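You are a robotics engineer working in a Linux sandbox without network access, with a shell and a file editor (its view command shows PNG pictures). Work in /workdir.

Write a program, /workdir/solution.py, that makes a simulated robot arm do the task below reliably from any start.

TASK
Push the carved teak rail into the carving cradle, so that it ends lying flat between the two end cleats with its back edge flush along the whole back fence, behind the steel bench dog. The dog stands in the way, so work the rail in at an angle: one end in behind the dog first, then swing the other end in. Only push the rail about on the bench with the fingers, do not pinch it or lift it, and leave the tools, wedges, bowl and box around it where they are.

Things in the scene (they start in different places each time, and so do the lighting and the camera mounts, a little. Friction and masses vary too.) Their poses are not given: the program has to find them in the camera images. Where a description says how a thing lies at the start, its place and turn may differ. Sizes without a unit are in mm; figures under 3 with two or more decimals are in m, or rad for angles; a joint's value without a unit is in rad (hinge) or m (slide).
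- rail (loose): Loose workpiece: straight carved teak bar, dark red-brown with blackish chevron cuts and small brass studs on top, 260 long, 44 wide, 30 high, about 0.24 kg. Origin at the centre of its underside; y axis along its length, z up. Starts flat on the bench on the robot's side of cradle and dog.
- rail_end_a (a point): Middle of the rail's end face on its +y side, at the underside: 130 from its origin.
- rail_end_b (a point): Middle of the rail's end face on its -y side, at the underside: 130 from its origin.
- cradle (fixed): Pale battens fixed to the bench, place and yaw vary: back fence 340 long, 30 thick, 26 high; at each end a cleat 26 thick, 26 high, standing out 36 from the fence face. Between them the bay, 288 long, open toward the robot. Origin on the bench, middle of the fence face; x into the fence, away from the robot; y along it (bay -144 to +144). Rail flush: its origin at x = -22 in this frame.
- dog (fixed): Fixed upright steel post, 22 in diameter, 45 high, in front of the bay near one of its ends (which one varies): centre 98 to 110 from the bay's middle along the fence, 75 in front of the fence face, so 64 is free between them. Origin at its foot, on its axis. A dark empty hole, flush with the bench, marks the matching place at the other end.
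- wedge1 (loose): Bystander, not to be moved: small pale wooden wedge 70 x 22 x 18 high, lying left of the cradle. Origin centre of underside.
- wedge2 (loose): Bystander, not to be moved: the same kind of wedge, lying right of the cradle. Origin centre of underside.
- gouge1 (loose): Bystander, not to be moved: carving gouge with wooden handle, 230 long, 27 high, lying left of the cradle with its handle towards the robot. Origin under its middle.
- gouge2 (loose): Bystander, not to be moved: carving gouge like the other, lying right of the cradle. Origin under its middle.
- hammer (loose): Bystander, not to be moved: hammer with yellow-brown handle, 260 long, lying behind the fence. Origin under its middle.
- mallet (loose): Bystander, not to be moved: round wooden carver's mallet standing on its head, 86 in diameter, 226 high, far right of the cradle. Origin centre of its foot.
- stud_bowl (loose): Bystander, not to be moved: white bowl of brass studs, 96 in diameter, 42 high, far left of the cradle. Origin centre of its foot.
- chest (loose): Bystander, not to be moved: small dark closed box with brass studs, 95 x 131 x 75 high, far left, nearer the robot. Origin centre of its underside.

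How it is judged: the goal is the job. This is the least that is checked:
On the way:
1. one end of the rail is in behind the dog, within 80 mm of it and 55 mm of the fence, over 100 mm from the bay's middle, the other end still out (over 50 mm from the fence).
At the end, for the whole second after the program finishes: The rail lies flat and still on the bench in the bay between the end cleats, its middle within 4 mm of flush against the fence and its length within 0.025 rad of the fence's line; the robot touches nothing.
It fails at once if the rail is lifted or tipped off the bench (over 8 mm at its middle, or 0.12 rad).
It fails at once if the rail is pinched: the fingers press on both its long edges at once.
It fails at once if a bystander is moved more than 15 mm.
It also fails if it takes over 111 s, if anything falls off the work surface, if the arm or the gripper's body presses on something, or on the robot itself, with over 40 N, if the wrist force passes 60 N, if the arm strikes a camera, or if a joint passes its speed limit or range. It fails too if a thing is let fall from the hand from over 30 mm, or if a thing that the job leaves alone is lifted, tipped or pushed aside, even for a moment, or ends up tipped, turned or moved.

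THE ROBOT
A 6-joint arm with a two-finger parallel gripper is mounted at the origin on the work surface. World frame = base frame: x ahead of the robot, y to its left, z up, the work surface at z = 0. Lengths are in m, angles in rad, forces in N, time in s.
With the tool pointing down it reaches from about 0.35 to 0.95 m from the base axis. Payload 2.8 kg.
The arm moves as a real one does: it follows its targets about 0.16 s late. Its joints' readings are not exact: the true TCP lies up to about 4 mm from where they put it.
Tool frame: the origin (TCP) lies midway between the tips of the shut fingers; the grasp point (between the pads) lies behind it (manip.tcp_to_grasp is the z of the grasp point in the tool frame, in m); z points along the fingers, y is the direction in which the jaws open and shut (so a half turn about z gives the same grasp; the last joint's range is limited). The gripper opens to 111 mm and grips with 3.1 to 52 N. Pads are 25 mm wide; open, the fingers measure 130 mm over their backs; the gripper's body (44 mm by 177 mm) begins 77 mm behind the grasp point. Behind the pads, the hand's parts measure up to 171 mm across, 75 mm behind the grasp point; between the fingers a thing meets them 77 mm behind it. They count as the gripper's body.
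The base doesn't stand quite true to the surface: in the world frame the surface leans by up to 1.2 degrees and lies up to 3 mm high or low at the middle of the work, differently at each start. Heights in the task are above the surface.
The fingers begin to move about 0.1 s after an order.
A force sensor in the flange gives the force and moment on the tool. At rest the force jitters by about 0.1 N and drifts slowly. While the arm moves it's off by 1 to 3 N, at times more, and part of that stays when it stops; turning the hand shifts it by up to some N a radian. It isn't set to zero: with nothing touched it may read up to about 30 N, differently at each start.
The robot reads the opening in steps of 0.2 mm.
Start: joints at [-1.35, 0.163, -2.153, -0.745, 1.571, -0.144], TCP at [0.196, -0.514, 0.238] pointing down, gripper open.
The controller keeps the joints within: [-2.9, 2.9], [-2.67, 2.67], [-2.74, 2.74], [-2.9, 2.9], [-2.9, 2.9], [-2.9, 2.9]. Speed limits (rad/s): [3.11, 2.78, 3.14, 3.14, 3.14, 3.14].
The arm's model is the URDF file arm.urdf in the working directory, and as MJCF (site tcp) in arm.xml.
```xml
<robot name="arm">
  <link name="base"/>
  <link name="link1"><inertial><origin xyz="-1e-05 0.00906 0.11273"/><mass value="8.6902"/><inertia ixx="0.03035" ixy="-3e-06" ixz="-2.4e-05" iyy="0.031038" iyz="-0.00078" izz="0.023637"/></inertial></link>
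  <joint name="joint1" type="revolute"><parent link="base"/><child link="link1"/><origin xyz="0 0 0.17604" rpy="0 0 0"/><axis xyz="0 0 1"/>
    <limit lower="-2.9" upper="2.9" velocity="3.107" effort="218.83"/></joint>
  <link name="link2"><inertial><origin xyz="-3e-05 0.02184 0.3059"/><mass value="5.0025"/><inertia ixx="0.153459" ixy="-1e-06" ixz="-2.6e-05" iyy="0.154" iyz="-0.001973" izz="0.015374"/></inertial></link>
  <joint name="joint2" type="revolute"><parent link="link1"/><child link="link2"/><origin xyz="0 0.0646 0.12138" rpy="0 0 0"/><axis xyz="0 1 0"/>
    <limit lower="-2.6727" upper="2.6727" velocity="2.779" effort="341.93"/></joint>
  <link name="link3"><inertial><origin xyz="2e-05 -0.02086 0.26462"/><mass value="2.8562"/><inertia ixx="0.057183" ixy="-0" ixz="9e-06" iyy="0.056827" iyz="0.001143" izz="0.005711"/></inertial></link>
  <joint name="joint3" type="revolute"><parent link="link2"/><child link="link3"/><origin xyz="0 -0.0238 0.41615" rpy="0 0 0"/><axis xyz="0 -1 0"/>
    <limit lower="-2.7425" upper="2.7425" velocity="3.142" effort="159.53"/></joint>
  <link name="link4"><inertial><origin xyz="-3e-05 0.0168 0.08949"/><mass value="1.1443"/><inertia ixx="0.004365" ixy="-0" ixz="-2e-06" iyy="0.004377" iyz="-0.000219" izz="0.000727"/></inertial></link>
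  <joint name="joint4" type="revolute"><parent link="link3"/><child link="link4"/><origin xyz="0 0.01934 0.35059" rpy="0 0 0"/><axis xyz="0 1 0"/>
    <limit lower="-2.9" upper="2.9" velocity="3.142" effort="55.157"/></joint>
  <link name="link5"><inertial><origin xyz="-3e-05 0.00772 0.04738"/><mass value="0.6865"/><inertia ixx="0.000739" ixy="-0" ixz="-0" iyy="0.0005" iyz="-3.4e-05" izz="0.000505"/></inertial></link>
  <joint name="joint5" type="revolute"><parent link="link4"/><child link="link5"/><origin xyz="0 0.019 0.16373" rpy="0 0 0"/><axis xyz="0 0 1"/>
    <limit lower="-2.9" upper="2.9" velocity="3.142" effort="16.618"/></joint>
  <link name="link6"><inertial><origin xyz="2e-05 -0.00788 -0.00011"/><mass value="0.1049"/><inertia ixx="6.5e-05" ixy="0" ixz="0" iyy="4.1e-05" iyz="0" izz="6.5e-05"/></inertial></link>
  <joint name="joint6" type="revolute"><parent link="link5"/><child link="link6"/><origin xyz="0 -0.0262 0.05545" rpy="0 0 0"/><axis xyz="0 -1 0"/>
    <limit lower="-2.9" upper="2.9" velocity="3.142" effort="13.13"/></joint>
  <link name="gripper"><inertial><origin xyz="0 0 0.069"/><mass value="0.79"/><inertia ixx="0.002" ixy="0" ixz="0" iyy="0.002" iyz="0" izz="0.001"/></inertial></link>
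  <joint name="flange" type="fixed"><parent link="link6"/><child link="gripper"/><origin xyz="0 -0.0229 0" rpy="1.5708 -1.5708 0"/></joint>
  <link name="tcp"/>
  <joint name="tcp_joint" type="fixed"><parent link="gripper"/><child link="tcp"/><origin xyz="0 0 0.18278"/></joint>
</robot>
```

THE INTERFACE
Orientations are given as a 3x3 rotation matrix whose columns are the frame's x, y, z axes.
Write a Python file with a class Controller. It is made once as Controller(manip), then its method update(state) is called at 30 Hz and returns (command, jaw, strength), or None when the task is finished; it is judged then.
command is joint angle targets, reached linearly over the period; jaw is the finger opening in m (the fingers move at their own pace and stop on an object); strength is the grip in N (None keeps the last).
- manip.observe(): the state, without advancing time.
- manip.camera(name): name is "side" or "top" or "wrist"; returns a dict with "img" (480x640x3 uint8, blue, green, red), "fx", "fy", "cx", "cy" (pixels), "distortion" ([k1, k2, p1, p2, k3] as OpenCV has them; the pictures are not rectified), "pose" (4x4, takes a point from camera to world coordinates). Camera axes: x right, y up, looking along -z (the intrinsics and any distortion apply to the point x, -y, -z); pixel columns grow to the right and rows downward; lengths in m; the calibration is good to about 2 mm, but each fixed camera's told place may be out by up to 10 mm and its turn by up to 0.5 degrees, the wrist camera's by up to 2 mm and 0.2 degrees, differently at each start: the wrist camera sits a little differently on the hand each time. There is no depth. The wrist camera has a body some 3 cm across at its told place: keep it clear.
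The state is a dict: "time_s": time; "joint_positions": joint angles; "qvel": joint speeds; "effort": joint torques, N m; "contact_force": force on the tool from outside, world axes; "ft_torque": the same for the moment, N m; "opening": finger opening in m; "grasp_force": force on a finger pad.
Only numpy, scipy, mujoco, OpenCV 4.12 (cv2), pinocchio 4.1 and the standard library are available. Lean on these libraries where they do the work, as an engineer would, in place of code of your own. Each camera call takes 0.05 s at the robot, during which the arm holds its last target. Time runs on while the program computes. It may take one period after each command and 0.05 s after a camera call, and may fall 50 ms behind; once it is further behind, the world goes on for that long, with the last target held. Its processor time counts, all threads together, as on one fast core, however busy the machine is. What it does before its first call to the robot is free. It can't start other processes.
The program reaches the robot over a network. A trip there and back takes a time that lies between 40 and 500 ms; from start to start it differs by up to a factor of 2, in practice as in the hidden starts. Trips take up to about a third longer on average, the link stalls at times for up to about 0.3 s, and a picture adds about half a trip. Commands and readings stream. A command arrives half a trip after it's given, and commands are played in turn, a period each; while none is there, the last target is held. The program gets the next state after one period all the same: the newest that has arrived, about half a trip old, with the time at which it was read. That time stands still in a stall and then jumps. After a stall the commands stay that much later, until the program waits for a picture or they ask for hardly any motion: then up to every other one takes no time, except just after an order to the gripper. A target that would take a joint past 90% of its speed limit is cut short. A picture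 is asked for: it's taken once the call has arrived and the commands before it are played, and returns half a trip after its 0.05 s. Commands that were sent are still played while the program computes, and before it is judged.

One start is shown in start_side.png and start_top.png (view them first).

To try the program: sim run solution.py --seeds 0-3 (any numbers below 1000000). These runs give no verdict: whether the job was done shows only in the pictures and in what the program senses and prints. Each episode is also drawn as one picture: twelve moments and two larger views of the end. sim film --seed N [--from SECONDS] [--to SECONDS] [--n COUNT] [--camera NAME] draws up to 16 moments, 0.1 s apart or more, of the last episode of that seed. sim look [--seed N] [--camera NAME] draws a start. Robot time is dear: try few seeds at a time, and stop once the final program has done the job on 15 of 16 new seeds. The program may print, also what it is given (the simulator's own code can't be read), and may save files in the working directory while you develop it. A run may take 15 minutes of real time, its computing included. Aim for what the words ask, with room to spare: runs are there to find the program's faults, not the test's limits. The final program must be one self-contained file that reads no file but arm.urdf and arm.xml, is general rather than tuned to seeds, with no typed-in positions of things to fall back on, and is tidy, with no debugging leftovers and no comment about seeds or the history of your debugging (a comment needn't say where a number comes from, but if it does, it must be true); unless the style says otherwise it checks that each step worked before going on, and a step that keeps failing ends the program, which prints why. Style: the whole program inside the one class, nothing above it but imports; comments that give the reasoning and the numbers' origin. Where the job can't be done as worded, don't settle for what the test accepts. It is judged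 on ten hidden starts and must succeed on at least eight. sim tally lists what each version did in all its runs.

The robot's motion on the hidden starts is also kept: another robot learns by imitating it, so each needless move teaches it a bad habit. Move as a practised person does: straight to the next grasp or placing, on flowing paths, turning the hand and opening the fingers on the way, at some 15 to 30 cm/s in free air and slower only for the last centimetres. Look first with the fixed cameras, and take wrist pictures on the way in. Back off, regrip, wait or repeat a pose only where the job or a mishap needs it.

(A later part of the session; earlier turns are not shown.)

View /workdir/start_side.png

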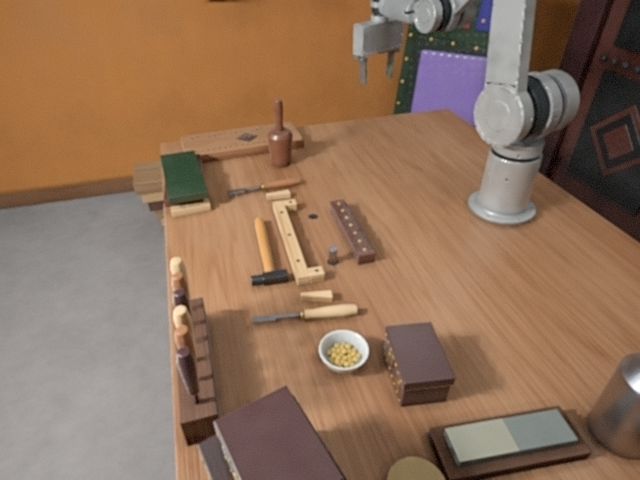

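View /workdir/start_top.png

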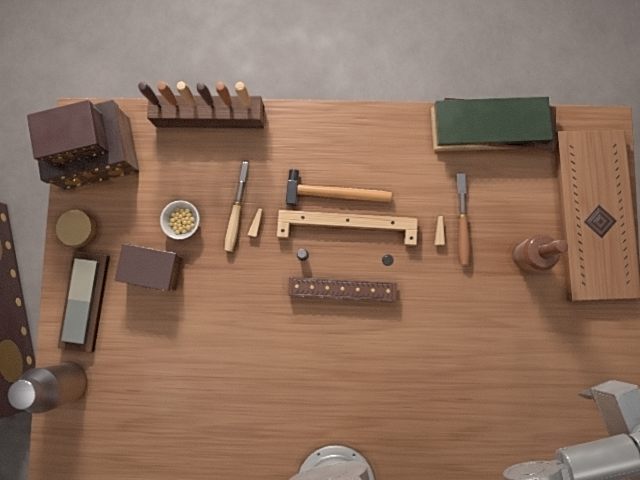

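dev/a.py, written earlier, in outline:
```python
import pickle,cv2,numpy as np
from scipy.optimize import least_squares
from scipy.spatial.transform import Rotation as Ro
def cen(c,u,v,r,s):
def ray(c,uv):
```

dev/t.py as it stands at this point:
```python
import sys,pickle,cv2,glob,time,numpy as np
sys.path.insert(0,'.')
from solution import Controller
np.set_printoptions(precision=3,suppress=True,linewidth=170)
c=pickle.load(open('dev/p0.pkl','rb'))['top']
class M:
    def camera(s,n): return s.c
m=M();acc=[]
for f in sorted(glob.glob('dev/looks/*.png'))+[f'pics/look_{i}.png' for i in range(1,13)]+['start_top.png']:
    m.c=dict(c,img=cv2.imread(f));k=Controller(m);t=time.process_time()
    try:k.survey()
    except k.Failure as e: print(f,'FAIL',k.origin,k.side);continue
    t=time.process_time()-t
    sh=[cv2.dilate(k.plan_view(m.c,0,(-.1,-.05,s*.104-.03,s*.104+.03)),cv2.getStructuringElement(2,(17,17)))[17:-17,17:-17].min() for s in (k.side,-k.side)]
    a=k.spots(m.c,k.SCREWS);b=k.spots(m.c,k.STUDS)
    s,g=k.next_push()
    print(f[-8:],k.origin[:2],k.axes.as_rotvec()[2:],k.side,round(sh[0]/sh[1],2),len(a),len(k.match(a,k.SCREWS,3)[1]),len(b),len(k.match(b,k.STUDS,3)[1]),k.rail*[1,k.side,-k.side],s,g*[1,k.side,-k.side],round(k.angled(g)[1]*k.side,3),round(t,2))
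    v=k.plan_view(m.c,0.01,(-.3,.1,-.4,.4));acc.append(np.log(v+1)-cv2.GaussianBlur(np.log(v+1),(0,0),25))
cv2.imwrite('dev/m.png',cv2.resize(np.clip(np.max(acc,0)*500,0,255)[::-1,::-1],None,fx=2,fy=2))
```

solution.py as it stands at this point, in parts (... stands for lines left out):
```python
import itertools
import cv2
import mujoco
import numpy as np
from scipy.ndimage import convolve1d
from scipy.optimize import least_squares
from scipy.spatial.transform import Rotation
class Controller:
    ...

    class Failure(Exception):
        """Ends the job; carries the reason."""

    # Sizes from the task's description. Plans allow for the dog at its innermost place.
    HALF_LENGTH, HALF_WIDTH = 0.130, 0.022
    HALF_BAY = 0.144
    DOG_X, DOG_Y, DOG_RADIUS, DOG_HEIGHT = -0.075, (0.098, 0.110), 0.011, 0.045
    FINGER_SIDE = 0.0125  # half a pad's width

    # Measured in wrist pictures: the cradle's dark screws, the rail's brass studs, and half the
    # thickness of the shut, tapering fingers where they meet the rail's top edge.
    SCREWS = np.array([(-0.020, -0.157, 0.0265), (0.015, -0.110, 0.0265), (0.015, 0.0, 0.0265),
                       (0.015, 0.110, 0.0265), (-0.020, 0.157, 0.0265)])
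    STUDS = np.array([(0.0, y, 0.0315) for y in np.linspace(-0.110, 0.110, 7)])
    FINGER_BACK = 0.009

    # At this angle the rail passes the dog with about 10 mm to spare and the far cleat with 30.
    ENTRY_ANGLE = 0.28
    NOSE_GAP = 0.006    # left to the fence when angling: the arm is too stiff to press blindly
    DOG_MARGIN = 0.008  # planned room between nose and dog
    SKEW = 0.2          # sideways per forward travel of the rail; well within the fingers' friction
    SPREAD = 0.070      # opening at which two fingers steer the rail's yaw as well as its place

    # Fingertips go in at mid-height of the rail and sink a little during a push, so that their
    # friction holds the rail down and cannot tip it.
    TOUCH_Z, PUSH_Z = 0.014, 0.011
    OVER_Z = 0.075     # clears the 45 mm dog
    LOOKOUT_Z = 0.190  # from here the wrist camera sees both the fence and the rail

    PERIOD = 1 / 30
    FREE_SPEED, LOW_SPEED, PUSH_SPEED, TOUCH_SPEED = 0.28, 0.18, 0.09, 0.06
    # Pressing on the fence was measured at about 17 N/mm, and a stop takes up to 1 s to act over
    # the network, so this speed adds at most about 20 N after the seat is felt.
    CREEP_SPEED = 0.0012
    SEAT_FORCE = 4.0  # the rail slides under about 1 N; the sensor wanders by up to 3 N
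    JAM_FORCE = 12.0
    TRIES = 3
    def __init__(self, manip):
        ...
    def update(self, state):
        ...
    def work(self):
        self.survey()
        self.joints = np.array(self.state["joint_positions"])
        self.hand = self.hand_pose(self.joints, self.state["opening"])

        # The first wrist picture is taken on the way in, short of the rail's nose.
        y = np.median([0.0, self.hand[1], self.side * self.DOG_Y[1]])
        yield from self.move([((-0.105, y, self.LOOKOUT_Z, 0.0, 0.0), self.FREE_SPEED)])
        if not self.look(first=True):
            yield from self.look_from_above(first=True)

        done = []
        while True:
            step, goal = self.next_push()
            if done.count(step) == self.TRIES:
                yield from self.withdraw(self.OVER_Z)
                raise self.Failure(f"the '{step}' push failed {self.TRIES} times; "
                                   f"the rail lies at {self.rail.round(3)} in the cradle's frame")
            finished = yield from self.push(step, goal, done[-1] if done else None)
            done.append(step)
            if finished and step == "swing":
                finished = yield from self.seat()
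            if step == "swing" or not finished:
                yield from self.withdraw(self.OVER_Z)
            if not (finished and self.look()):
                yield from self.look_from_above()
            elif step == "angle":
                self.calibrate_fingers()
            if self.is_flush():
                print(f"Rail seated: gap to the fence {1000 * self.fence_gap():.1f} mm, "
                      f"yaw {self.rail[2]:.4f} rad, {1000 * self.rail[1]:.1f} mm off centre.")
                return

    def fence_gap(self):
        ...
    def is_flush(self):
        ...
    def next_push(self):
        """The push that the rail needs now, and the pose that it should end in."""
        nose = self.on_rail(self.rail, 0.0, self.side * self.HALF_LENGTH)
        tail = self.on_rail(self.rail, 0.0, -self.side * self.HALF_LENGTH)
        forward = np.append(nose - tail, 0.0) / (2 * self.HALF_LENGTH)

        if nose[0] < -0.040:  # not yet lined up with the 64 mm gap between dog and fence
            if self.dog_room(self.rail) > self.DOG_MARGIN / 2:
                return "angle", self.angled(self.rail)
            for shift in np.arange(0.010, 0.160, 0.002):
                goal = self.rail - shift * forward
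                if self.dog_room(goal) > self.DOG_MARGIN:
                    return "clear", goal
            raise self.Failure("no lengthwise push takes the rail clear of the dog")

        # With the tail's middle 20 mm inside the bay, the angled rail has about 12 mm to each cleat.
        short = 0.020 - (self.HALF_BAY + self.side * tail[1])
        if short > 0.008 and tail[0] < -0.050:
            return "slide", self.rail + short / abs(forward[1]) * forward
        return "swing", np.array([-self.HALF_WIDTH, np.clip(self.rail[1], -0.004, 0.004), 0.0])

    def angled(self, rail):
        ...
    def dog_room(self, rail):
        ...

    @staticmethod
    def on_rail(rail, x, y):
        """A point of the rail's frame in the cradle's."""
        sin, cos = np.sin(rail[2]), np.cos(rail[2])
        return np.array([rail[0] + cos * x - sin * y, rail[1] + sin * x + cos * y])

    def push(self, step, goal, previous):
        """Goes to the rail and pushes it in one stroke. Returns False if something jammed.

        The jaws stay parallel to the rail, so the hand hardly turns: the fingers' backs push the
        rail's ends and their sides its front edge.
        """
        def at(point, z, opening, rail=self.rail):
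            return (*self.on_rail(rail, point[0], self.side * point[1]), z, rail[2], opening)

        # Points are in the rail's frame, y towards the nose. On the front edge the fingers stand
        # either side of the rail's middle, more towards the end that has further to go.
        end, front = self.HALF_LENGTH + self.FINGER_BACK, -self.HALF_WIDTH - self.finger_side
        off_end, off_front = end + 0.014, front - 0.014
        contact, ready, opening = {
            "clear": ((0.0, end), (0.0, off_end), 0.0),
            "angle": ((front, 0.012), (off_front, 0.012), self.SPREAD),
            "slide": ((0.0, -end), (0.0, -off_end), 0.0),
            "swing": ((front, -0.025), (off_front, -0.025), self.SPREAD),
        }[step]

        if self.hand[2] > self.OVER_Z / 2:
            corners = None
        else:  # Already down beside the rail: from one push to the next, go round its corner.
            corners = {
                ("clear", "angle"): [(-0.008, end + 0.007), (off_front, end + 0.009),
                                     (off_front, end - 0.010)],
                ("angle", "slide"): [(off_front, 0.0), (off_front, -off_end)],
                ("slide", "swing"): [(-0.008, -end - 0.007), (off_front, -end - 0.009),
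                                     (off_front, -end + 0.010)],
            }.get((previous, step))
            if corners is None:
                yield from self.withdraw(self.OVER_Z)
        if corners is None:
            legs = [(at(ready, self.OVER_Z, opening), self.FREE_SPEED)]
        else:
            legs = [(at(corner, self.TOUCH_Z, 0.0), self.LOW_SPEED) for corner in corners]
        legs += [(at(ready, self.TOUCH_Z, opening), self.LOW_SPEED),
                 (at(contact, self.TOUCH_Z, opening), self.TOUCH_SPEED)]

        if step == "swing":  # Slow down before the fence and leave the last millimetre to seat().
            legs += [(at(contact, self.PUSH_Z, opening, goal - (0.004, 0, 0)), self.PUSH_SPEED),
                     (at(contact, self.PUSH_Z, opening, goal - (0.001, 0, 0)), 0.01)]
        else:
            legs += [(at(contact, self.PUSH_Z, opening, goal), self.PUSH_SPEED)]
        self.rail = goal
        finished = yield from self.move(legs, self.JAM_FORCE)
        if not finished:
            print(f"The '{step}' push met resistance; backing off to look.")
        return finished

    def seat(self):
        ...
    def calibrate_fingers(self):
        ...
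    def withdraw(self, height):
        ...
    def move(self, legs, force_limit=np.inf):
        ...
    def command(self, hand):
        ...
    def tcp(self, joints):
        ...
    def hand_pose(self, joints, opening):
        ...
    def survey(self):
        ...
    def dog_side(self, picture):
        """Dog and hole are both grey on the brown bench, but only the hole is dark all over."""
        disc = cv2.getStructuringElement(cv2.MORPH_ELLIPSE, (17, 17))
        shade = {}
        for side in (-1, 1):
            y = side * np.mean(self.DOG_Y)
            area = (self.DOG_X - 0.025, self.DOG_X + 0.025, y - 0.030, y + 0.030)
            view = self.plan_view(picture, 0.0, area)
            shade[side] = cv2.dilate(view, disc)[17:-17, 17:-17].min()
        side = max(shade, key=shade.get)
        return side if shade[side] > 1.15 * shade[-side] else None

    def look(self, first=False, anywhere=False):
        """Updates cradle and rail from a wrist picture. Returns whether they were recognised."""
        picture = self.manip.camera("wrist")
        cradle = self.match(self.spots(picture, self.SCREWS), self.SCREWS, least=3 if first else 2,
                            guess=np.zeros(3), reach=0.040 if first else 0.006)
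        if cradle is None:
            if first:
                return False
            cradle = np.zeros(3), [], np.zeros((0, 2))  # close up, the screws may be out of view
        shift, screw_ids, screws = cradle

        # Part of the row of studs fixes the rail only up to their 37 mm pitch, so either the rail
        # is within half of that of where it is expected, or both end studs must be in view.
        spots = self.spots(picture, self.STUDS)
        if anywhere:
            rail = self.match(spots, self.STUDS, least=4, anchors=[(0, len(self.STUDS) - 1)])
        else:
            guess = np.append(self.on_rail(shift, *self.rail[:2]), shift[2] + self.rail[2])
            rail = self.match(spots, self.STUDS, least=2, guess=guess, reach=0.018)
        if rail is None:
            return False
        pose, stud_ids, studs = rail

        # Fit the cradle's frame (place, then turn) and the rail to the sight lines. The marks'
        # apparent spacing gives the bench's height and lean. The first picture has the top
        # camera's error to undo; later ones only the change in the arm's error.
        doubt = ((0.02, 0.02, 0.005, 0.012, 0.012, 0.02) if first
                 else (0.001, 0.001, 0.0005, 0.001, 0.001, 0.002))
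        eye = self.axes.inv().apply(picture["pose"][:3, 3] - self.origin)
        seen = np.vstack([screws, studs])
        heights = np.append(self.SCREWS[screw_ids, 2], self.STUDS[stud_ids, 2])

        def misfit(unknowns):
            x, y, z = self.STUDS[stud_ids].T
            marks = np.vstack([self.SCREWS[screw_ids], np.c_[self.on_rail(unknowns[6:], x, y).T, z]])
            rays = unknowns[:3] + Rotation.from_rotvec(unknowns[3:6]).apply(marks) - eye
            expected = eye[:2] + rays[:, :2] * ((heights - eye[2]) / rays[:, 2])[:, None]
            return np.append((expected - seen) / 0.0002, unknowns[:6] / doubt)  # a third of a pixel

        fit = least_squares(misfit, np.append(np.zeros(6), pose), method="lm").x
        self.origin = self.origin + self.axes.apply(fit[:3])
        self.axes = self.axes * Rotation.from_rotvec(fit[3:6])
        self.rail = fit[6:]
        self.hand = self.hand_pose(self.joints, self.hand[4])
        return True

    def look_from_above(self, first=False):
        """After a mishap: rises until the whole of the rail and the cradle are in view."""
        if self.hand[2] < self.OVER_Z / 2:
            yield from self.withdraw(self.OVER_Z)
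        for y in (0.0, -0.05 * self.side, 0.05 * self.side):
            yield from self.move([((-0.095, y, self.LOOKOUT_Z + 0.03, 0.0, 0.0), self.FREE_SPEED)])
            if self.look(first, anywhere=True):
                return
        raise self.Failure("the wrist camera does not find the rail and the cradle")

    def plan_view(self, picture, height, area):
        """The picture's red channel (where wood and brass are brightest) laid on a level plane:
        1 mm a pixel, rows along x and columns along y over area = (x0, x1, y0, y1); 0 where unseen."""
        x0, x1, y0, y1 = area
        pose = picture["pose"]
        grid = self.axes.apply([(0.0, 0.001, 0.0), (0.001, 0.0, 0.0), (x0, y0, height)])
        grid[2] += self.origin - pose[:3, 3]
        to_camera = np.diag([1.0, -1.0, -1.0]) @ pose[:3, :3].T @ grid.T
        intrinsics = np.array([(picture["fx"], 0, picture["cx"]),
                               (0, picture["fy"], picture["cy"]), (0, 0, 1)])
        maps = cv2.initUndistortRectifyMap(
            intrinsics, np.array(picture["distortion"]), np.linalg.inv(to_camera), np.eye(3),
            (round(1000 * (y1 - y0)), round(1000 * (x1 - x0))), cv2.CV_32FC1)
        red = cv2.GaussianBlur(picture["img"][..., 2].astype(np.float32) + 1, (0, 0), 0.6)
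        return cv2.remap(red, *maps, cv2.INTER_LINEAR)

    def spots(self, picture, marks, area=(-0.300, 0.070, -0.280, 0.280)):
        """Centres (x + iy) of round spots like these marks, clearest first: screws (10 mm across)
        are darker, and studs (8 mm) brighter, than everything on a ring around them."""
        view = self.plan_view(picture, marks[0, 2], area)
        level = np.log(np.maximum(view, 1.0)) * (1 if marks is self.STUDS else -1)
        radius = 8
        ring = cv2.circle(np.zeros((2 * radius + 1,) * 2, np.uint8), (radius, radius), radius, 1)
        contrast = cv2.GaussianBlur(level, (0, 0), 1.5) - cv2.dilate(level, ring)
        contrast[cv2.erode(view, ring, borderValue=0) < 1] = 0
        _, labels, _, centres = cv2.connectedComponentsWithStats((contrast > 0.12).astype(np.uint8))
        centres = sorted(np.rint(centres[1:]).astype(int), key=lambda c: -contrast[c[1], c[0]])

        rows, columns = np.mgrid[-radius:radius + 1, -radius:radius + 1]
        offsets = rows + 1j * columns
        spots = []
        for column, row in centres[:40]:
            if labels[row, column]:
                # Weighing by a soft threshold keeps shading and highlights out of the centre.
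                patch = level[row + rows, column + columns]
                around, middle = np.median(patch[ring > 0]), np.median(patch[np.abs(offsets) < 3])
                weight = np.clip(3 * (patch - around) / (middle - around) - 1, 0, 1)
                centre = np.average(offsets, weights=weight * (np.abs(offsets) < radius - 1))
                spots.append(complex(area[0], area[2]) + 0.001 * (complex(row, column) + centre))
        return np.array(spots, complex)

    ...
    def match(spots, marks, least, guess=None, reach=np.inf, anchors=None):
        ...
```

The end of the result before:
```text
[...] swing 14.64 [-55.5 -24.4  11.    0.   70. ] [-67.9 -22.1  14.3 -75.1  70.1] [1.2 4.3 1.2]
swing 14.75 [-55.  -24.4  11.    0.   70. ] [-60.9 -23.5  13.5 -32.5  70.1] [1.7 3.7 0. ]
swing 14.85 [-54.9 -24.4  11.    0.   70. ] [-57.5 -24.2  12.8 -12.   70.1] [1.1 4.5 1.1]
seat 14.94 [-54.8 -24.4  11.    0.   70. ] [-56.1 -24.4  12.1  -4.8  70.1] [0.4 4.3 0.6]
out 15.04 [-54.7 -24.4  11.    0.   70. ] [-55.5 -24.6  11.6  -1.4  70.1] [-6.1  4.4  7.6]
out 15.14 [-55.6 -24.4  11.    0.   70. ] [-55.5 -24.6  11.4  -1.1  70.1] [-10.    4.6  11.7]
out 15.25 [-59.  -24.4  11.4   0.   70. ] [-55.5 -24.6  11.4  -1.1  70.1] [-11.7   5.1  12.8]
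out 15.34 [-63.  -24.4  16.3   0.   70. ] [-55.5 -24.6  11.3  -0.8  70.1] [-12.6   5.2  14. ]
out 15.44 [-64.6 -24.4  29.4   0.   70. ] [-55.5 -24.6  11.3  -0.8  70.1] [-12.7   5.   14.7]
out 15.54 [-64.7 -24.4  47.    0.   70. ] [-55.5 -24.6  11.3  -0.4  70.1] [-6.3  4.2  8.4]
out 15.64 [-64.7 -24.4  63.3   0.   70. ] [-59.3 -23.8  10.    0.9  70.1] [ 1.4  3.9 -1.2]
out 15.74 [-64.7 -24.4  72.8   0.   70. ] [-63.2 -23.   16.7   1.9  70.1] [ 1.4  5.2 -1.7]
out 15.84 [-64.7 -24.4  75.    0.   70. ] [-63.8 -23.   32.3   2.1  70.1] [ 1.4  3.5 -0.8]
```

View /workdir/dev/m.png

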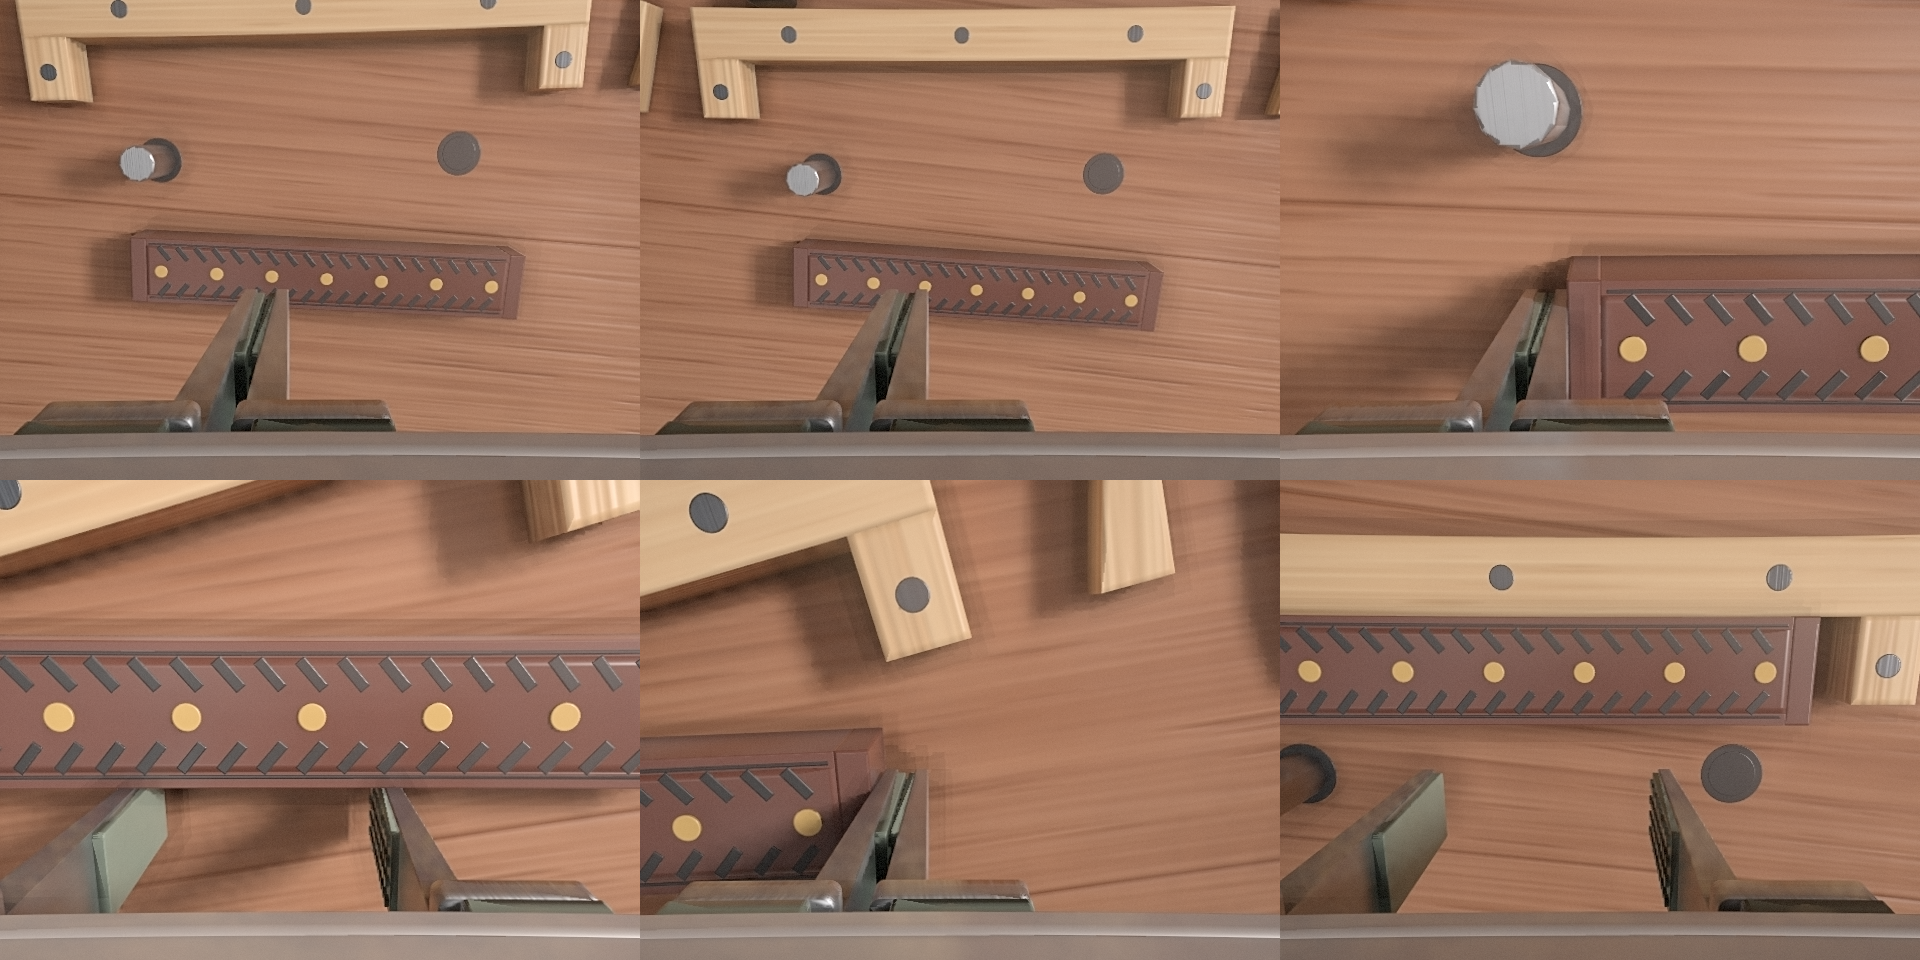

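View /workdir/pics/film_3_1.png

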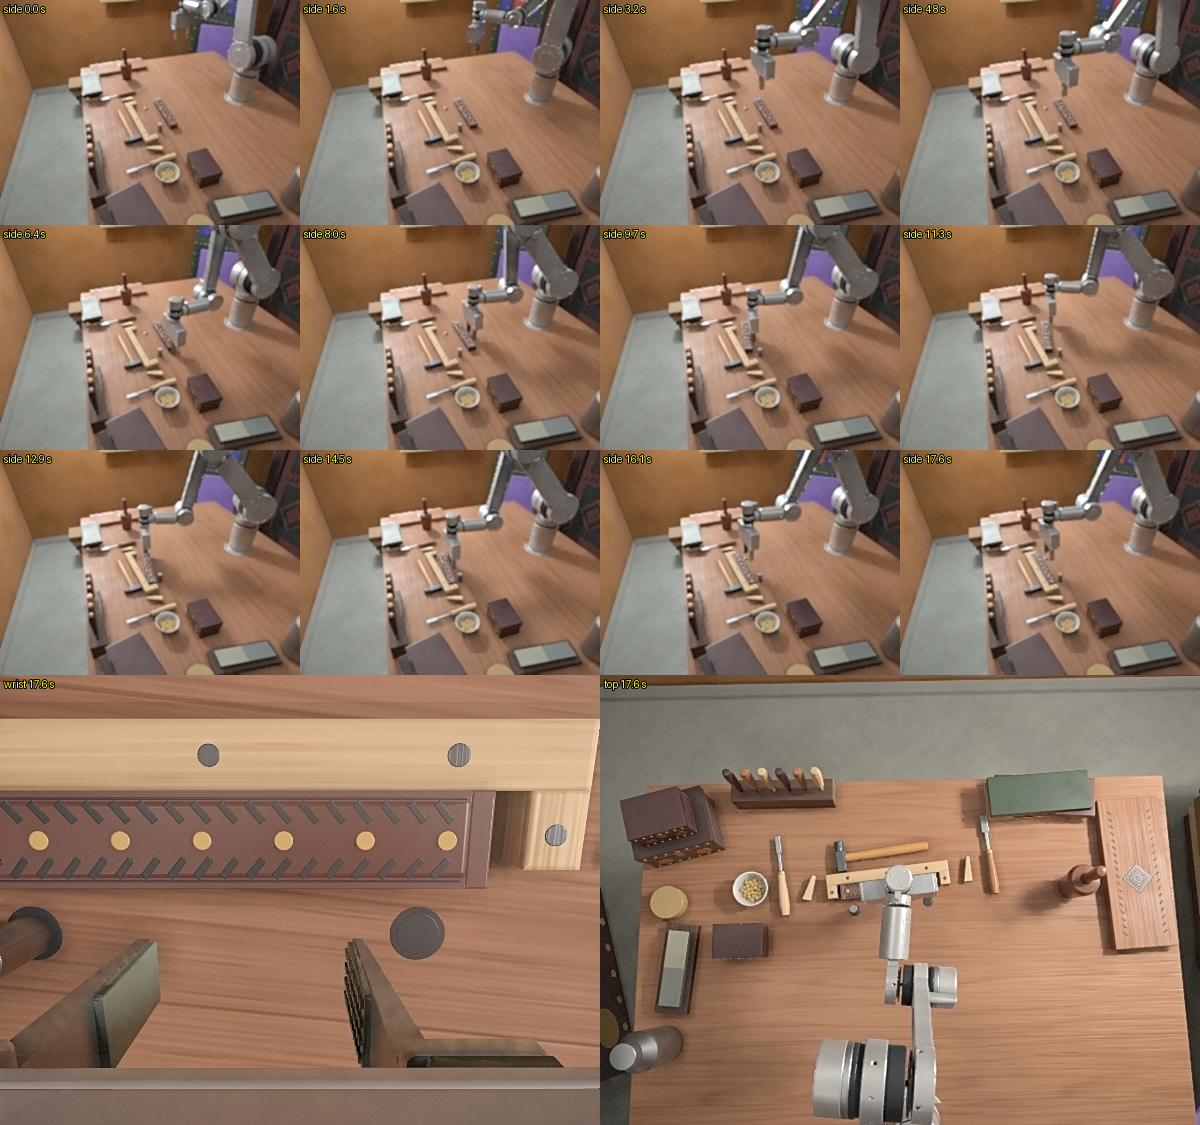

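```bash
cd /workdir; cat > dev/e1.py <<'E'
s=open('solution.py').read()
def rep(a,b):
    global s
    assert s.count(a)==1,a
    s=s.replace(a,b)
def between(a,b,new):
    global s
    i=s.index(a);j=s.index(b,i);s=s[:i]+new+s[j:]
rep("FINGER_BACK = 0.009","FINGER_BACK = 0.007")
between("    # Fingertips go in at","    OVER_Z",'''    # On the front edge the fingers stand either side of the rail's middle, shifted (towards the
    # nose is positive) to the end that has further to go.
    STANCE = {"angle": 0.012, "swing": -0.020}
    STANDOFF = 0.014    # between fingers and rail when going round it

    PUSH_Z = 0.015     # fingertips at half the rail's height
    # Pushing the front edge, the fingertips sink from this much above PUSH_Z to this much below:
    # the arm strays up to 5 mm upward on the way, and rising fingers could tip the rail.
    SINK = 0.004
''')
rep("LOOKOUT_Z = 0.190  # from here the wrist camera sees both the fence and the rail",
    "LOOKOUT_X, LOOKOUT_Z = -0.085, 0.200  # from here the wrist camera sees both fence and rail")
rep("((-0.105, y, self.LOOKOUT_Z,","((self.LOOKOUT_X, y, self.LOOKOUT_Z,")
rep('''            yield from self.move([((-0.095, y, self.LOOKOUT_Z + 0.03, 0.0, 0.0), self.FREE_SPEED)])
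''','''            lookout = (self.LOOKOUT_X, y, self.LOOKOUT_Z + 0.05, 0.0, 0.0)
            yield from self.move([(lookout, self.FREE_SPEED)])
''')
rep("self.push(step, goal, done[-1] if done else None)","self.push(step, goal)")
rep('''            return "slide", self.rail + short / abs(forward[1]) * forward
''','''            tail += short / abs(forward[1]) * forward[:2]
            # Once the nose meets the fence it runs along it, which flattens the angle.
            angle = np.arcsin(min(forward[0], (-tail[0] - self.HALF_WIDTH) / (2 * self.HALF_LENGTH)))
            yaw = -self.side * angle
            middle = self.on_rail((*tail, yaw), 0.0, self.side * self.HALF_LENGTH)
            return "slide", np.append(middle, yaw)
''')
between("        def at(point, z,","        self.rail = goal",'''        def at(rail, x, y, z, opening):
            """A hand pose from a point in the rail's frame, with y towards the nose."""
            return (*self.on_rail(rail, x, self.side * y), z, rail[2], opening)

        rail, z = self.rail, self.PUSH_Z
        front = -self.HALF_WIDTH - self.finger_side
        off_front = front - self.STANDOFF
        if step in self.STANCE:
            y, high, low = self.STANCE[step], z + self.SINK, z - self.SINK
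            # The swing stops short of the fence by what the camera may be out; seat() does the rest.
            stop = goal - (0.0012 if step == "swing" else 0.0, 0, 0)
            ready, approach = at(rail, off_front, y, high, self.SPREAD), []
            legs = [(at(rail, front, y, high, self.SPREAD), self.TOUCH_SPEED),
                    (at(stop, front - 0.002, y, low, self.SPREAD), self.PUSH_SPEED),
                    (at(stop, front, y, low, self.SPREAD), self.ARRIVE_SPEED)]
        else:
            # An end is reached from the front edge round the corner, and left the same way, so that
            # the stroke ends ready for the next push with the row of studs in view.
            sign, following = (1, "angle") if step == "clear" else (-1, "swing")
            end = sign * (self.HALF_LENGTH + self.FINGER_BACK)
            off_end = end + sign * self.STANDOFF
            ready = at(rail, 0.0, off_end, z, 0.0)
            approach = [(at(rail, off_front, 0.0, z, self.hand[4]), self.PUSH_SPEED),
                        (at(rail, off_front, off_end, z, 0.0), self.LOW_SPEED),
                        (ready, self.LOW_SPEED)]
            legs = [(at(rail, 0.0, end, z, 0.0), self.TOUCH_SPEED),
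                    (at(goal, 0.0, end + sign * 0.002, z, 0.0), self.PUSH_SPEED),
                    (at(goal, 0.0, end, z, 0.0), self.ARRIVE_SPEED),
                    (at(goal, -0.006, end + sign * 0.010, z, 0.0), self.TOUCH_SPEED),
                    (at(goal, off_front, off_end, z, 0.0), self.LOW_SPEED),
                    (at(goal, off_front, self.STANCE[following], z + self.SINK, self.SPREAD),
                     self.LOW_SPEED)]
        if self.hand[2] > self.OVER_Z / 2:
            approach = [((*ready[:2], self.OVER_Z, *ready[3:]), self.FREE_SPEED),
                        (ready, self.LOW_SPEED)]

''')
rep("self.move(legs, self.JAM_FORCE)","self.move(approach + legs, self.JAM_FORCE)")
rep("TOUCH_SPEED = 0.28, 0.18, 0.09, 0.06","TOUCH_SPEED, ARRIVE_SPEED = 0.28, 0.18, 0.09, 0.06, 0.01")
rep('''self.SCREWS, least=3 if first else 2,
                            guess=np.zeros(3), reach=0.040 if first else 0.006)
        if cradle is None:
            if first:
                return False
            cradle = np.zeros(3), [], np.zeros((0, 2))  # close up, the screws may be out of view
        shift, screw_ids, screws = cradle
''','''XX''')
rep('''        cradle = self.match(self.spots(picture, self.SCREWS), XX''','''        spots = self.spots(picture, self.SCREWS)
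        if first:
            cradle = self.match(spots, self.SCREWS, least=3, guess=np.zeros(3), reach=0.040)
            if cradle is None:
                return False
            shift, screw_ids, screws = cradle
        else:  # The cradle is known; whichever of its screws are in view keep it so.
            shift = np.zeros(3)
            screw_ids, hits = np.nonzero(np.abs(self.SCREWS[:, :2] @ [[1], [1j]] - spots) < 0.005)
            screws = np.c_[spots[hits].real, spots[hits].imag]
''')
rep("least=2, guess=guess","least=3, guess=guess")
between('''        """The picture's red channel''',"        x0, x1, y0, y1 = area",'''        """The picture laid on a level plane at 1 mm a pixel, rows along x and columns along y over
        area = (x0, x1, y0, y1), and 0 where unseen. Its values are red less most of blue, in which
        pale wood and brass are bright and steel stays dark even where it glints."""
''')
between("        red = cv2.Gauss","    def spots",'''        warmth = np.maximum(picture["img"] @ np.float32([-0.6, 0.0, 1.0]), 5)
        return cv2.remap(cv2.GaussianBlur(warmth, (0, 0), 0.6), *maps, cv2.INTER_LINEAR)

''')
rep("DOG_X, DOG_Y, DOG_RADIUS, DOG_HEIGHT = -0.075, (0.098, 0.110), 0.011, 0.045","DOG_X, DOG_Y, DOG_RADIUS = -0.075, (0.098, 0.110), 0.011")
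open('solution.py','w').write(s)
E
python dev/t.py 2>/dev/null > dev/old.txt; python dev/e1.py; python dev/t.py 2>/dev/null > dev/new.txt
python - <<'E'
import re,sys,pickle,numpy as np
g=lambda f:[re.search(r'\] (-?1) ([\d.]+) (\d+) (\d+) (\d+) (\d+)',l) for l in open(f)]
a,b=g('dev/old.txt'),g('dev/new.txt');print(sum(x is None for x in b))
A=np.array([x.groups()+y.groups() for x,y in zip(a,b) if y],float);print((A[:,0]==A[:,6]).all(),A.min(0),A.max(0),np.sort(A[:,7])[:8])
from solution import *
P,L=pickle.load(open('dev/logs/12906.pkl','rb'));k=Controller(None)
np.set_printoptions(precision=1,suppress=True,linewidth=170)
for c in P[1:]:
    k.origin=c['origin'];k.axes=Rotation.from_rotvec(c['axes']);print(k.spots(c,k.SCREWS)*1000);print('   ',k.spots(c,k.STUDS)*1000)
E
```

```text
0
True [-1.    1.35  5.    5.    7.    7.   -1.    1.2   5.    5.    7.    7.  ] [ 1.    2.16  9.    5.   11.    7.    1.    1.89  8.    5.    7.    7.  ] [1.2  1.32 1.34 1.35 1.36 1.38 1.38 1.38]
[ -12.9+140.1j  -11.7-174.5j -158.1 +35.j  -155.1 +71.3j -162.4 -26.1j -126.8 +81.6j -164.  -50.7j -154.6 +83.4j -164.7 -62.9j -157.2 +47.1j -132.8  -3.4j -168.4-111.8j
 -163.5 -38.2j -170. -136.2j -128.4 +57.3j -169.1-124.1j -158.6  -3.8j -127.5 +69.6j -130.1 +32.9j -136.4 -52.4j -135.3 -40.2j -132.   +8.6j -129.2 +45.1j -166.8 -87.1j
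 -161.6 -13.8j -156.3 +59.2j -166.  -75.j  -167.6 -99.5j -130.9 +20.7j -138.9 -88.9j -134.3 -27.9j]
    [-141.9 +45.7j -144.5  +9.j  -147.1 -27.8j -139.4 +82.5j -149.6 -64.7j -152.2-101.5j -154.8-138.4j]
[ -12.8+140.1j   22.4 +93.j    22.9 -16.9j   23.3-127.2j  -11.8-174.6j -161.3  -1.9j -162.4 -26.4j -157.3 +46.8j -161.9 -14.2j -155.6 +71.1j -154.9 +83.3j -135.5 -40.5j
 -129.4 +44.8j -168.5-112.j  -164.2 -50.8j -156.6 +58.9j -165.  -63.2j -169.5-124.j  -167.1 -87.6j -140.5-113.8j -134.7 -28.3j -168.  -99.6j -127.2 +81.2j -127.7 +69.j
 -131.2 +20.6j -170.4-136.2j -128.8 +56.8j -136.3 -52.4j -130.3 +32.6j -139.8-101.4j -133.8 -16.1j -132.9  -3.9j -138.9 -89.2j -141.7-125.9j -163.6 -38.5j]
    [-147.  -28.j  -139.3 +82.2j -142.  +45.5j -149.6 -64.8j -152.2-101.7j -154.8-138.7j -143.9  +8.7j]
[-164.3 +77.8j -174.9+118.j  -174.4+136.8j -173.8+120.7j -160.4+115.5j -166.  +65.4j]
    [-153.8 +5.5j -148.8+78.6j -151.4+42.1j]
[-140.8-89.3j  -64.4 +1.7j]
    [-56.5 -26.9j -46.5  +8.j  -66.4 -61.9j -86.1-132.3j -76.3 -97.1j]
[ 13.9-109.4j -21. -156.1j -97.1-122.7j -86.3 -75.2j -91.5 -99.j ]
    [-68.5 -71.j  -76.2-106.2j]
[  15.1  -0.2j   15.2-110.6j  -19.8-157.9j -130.5-100.8j   -8.6 +65.9j   -8.5 +78.2j   -8.6 +29.2j  -36.2 -19.9j  -36.3 +53.7j   -8.6 +16.9j  -36.2 -32.1j   -9.  -69.j
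   -8.9-105.7j   -9.1  -7.7j   -8.7 -56.7j  -36.2  +4.7j  -36.5 +17.j   -36.3 +66.j    -8.4 +53.6j   -8.7 -19.8j   -9.2 -44.5j   -9.2  +4.5j   -8.6 -32.1j   -9.  -93.5j
   -8.8 -81.2j   -8.3 +41.3j  -36.4 +29.3j]
    [-21.8 +39.9j -21.9 +76.5j -21.8  +3.4j -21.8 -33.4j -21.7 -70.1j -21.8-106.8j]
```

```bash
cd /workdir; cat > dev/ed.py <<'E'
s=open('solution.py').read()
def rep(a,b):
    global s
    assert s.count(a)==1,a
    s=s.replace(a,b);open('solution.py','w').write(s)
def between(a,b,new):
    global s
    i=s.index(a);j=s.index(b,i);s=s[:i]+new+s[j:];open('solution.py','w').write(s)
E
cat > dev/e2.py <<'E'
from ed import *
between("    def plan_view","        x0, x1, y0, y1 = area",'''    def plan_view(self, picture, height, area, mix):
        """A mix of the picture's blue, green and red laid on a level plane at 1 mm a pixel: rows
        along x and columns along y over area = (x0, x1, y0, y1), and 0 where unseen."""
''')
between("        warmth =","    def spots",'''        mixed = np.maximum(picture["img"] @ np.float32(mix), 5)
        return cv2.remap(cv2.GaussianBlur(mixed, (0, 0), 0.6), *maps, cv2.INTER_LINEAR)

''')
rep("self.plan_view(picture, 0.0, area)","self.plan_view(picture, 0.0, area, mix=(0.0, 0.0, 1.0))")
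rep("        view = self.plan_view(picture, marks[0, 2], area)","""        # In red less blue, pale wood and brass are bright and steel stays dark even where it glints.
        view = self.plan_view(picture, marks[0, 2], area, mix=(-0.6, 0.0, 1.0))""")
rep("spots = self.spots(picture, self.SCREWS)","spots = self.spots(picture, self.SCREWS, area=(-0.070, 0.070, -0.220, 0.220))")
E
python dev/e2.py; cat solution.py dev/wrap.txt > dev/dbg.py; sim run dev/dbg.py --seeds 2-5
```

```text
seed 2: stopped at 3.46 s: the program stopped with an error, or used up its computing time (3.46 s)
  peaks (forces smoothed over 0.04 s; joint_speed as a share of its limit): {'wrist_N': 1.23, 'joint_speed': 0.21}
  printed:
    Traceback (most recent call last):
      File "/workdir/dev/dbg.py", line 499, in update
        r=super().update(st);s.log.append((s.tag,st,s.hand,s.origin,s.axes.as_rotvec()))
      File "/workdir/dev/dbg.py", line 85, in update
        return next(self.job, None)
      File "/workdir/dev/dbg.py", line 110, in work
        finished = yield from self.push(step, goal)
                   ^^^^^^^^^^^^^^^^^^^^^^^^^^^^^^^^
      File "/workdir/dev/dbg.py", line 495, in push
        s.tag=step;return (yield from super().push(step,*a))
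                                      ~~~~~~~~~~~~^^^^^^^^^
    TypeError: Controller.push() missing 1 required positional argument: 'previous'
    3.1  True [(6, 5), (6, 6)] rail [-161.7   -4.1  -27.6] err [ 0.7  1.  -3.9] frame [-9.7 -4.3  1.4] [  7.3 -11.5   4.4]
seed 3: stopped at 3.32 s: the program stopped with an error, or used up its computing time (3.32 s)
  peaks (forces smoothed over 0.04 s; joint_speed as a share of its limit): {'wrist_N': 1.23, 'joint_speed': 0.18}
  printed:
    Traceback (most recent call last):
      File "/workdir/dev/dbg.py", line 499, in update
        r=super().update(st);s.log.append((s.tag,st,s.hand,s.origin,s.axes.as_rotvec()))
      File "/workdir/dev/dbg.py", line 85, in update
        return next(self.job, None)
      File "/workdir/dev/dbg.py", line 110, in work
        finished = yield from self.push(step, goal)
                   ^^^^^^^^^^^^^^^^^^^^^^^^^^^^^^^^
      File "/workdir/dev/dbg.py", line 495, in push
        s.tag=step;return (yield from super().push(step,*a))
                                      ~~~~~~~~~~~~^^^^^^^^^
    TypeError: Controller.push() missing 1 required positional argument: 'previous'
    2.6  True [(5, 5), (6, 6)] rail [-154.5   -4.2   82. ] err [ 0.3 -0.6 -3.4] frame [ 0.7  5.2 -0.3] [  8.6 -26.8   1.4]
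seed 4: stopped at 3.26 s: the program stopped with an error, or used up its computing time (3.26 s)
  peaks (forces smoothed over 0.04 s; joint_speed as a share of its limit): {'wrist_N': 1.13, 'joint_speed': 0.18}
  printed:
    Traceback (most recent call last):
      File "/workdir/dev/dbg.py", line 499, in update
        r=super().update(st);s.log.append((s.tag,st,s.hand,s.origin,s.axes.as_rotvec()))
      File "/workdir/dev/dbg.py", line 85, in update
        return next(self.job, None)
      File "/workdir/dev/dbg.py", line 110, in work
        finished = yield from self.push(step, goal)
                   ^^^^^^^^^^^^^^^^^^^^^^^^^^^^^^^^
      File "/workdir/dev/dbg.py", line 495, in push
        s.tag=step;return (yield from super().push(step,*a))
                                      ~~~~~~~~~~~~^^^^^^^^^
    TypeError: Controller.push() missing 1 required positional argument: 'previous'
    2.6  True [(3, 3), (6, 6)] rail [-155.2   -3.9  174.7] err [-1.3 -0.1  1.1] frame [ 9.3 -3.3  1.9] [-6.5  0.5  9. ]
seed 5: stopped at 3.83 s: the program stopped with an error, or used up its computing time (3.83 s)
  peaks (forces smoothed over 0.04 s; joint_speed as a share of its limit): {'wrist_N': 1.22, 'joint_speed': 0.2}
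  printed:
    Traceback (most recent call last):
      File "/workdir/dev/dbg.py", line 499, in update
        r=super().update(st);s.log.append((s.tag,st,s.hand,s.origin,s.axes.as_rotvec()))
      File "/workdir/dev/dbg.py", line 85, in update
        return next(self.job, None)
      File "/workdir/dev/dbg.py", line 110, in work
        finished = yield from self.push(step, goal)
                   ^^^^^^^^^^^^^^^^^^^^^^^^^^^^^^^^
      File "/workdir/dev/dbg.py", line 495, in push
        s.tag=step;return (yield from super().push(step,*a))
                                      ~~~~~~~~~~~~^^^^^^^^^
    TypeError: Controller.push() missing 1 required positional argument: 'previous'
    3.1  True [(6, 5), (7, 6)] rail [-160.    -4.1  143.7] err [-0.9  0.9 -2.1] frame [ 5.6 -2.4  0.1] [11.1 -8.   9.8]
seed 2 drawn, picture: /workdir/pics/film_7_2.png
seed 3 drawn, picture: /workdir/pics/film_7_3.png
seed 4 drawn, picture: /workdir/pics/film_7_4.png
seed 5 drawn, picture: /workdir/pics/film_7_5.png
4 run
```

```bash
cd /workdir; sed -i 's/def push(self, step, goal, previous)/def push(self, step, goal)/' solution.py
cat > dev/dry.py <<'E'
import sys;sys.path.insert(0,'.')
from solution import *
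def run(side,rail,o,yaw,jam=None,blind=None):
    class M:
        def observe(s):return st
    class C(Controller):
        n=0
        def survey(s): s.origin=np.array([*o,0]);s.axes=Rotation.from_euler('z',yaw);s.side=side;s.rail=np.array(rail)
        def look(s,*a,**k): rails.append(s.rail);s.n+=1;return s.n!=blind
    k=C(M());rails=[];H=[];st=dict(joint_positions=np.array([-1.35,.163,-2.153,-.745,1.571,-.144]),opening=.111,contact_force=np.zeros(3),time_s=0);vm=0
    while (r:=k.update(st)) is not None:
        vm=max(vm,abs(r[0]-st['joint_positions']).max()*30);H.append(k.hand)
        f=k.axes.apply([-max(0,k.hand[0]+.0565)*13000,20*(len(H)==jam),0])
        st=dict(joint_positions=r[0],opening=r[1],contact_force=f,time_s=len(H)/30)
    print('T',len(H)/30,'vmax',round(vm,2))
    im=np.full((600,960,3),255,np.uint8);px=lambda p:np.int32(np.c_[480-np.atleast_2d(p)[:,1]*2000,80-np.atleast_2d(p)[:,0]*2000])
    box=lambda p,x0,x1,y0,y1,c:cv2.polylines(im,[px([k.on_rail(p,*q) for q in[(x0,y0),(x1,y0),(x1,y1),(x0,y1)]])],True,c)
    for h in H:
        if h[2]<.04:
            for s in(1,-1):box(h[[0,1,3]],-.0125,.0125,s*h[4]/2,s*(h[4]/2+.007),(200,220,200))
    for h in H:cv2.circle(im,tuple(px(h)[0]),2,(255,0,0),-1)
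    for r in rails:box(r,-.022,.022,-.13,.13,(0,0,200))
    for b in[(0,.03,-.17,.17),(-.036,0,.144,.17),(-.036,0,-.144,-.17)]:box((0,0,0),*b,0)
    cv2.circle(im,tuple(px([-.075,side*.098])[0]),22,0);return im
a=[run(1,(-.15,.03,.18),(.7,.14),.14),run(-1,(-.16,-.0,.18),(.58,-.12),-.14),run(1,(-.16,-.033,-.1),(.58,-.12),.14),run(1,(-.15,0,0),(.65,0),0,jam=300,blind=2)]
cv2.imwrite('dev/m.png',np.vstack([np.hstack(a[:2]),np.hstack(a[2:])]))
E
python dev/dry.py
```

View /workdir/dev/m.png

```text
Rail seated: gap to the fence 0.0 mm, yaw 0.0000 rad, 2.6 mm off centre.
T 15.966666666666667 vmax 0.67
Giving up: the arm cannot reach [ 0.374 -0.118  0.018]
T 4.566666666666666 vmax 1.08
Rail seated: gap to the fence 0.0 mm, yaw 0.0000 rad, 2.6 mm off centre.
T 12.166666666666666 vmax 1.4
The 'angle' push met resistance; backing off to look.
Rail seated: gap to the fence 0.0 mm, yaw 0.0000 rad, 2.6 mm off centre.
T 19.166666666666668 vmax 1.31
```

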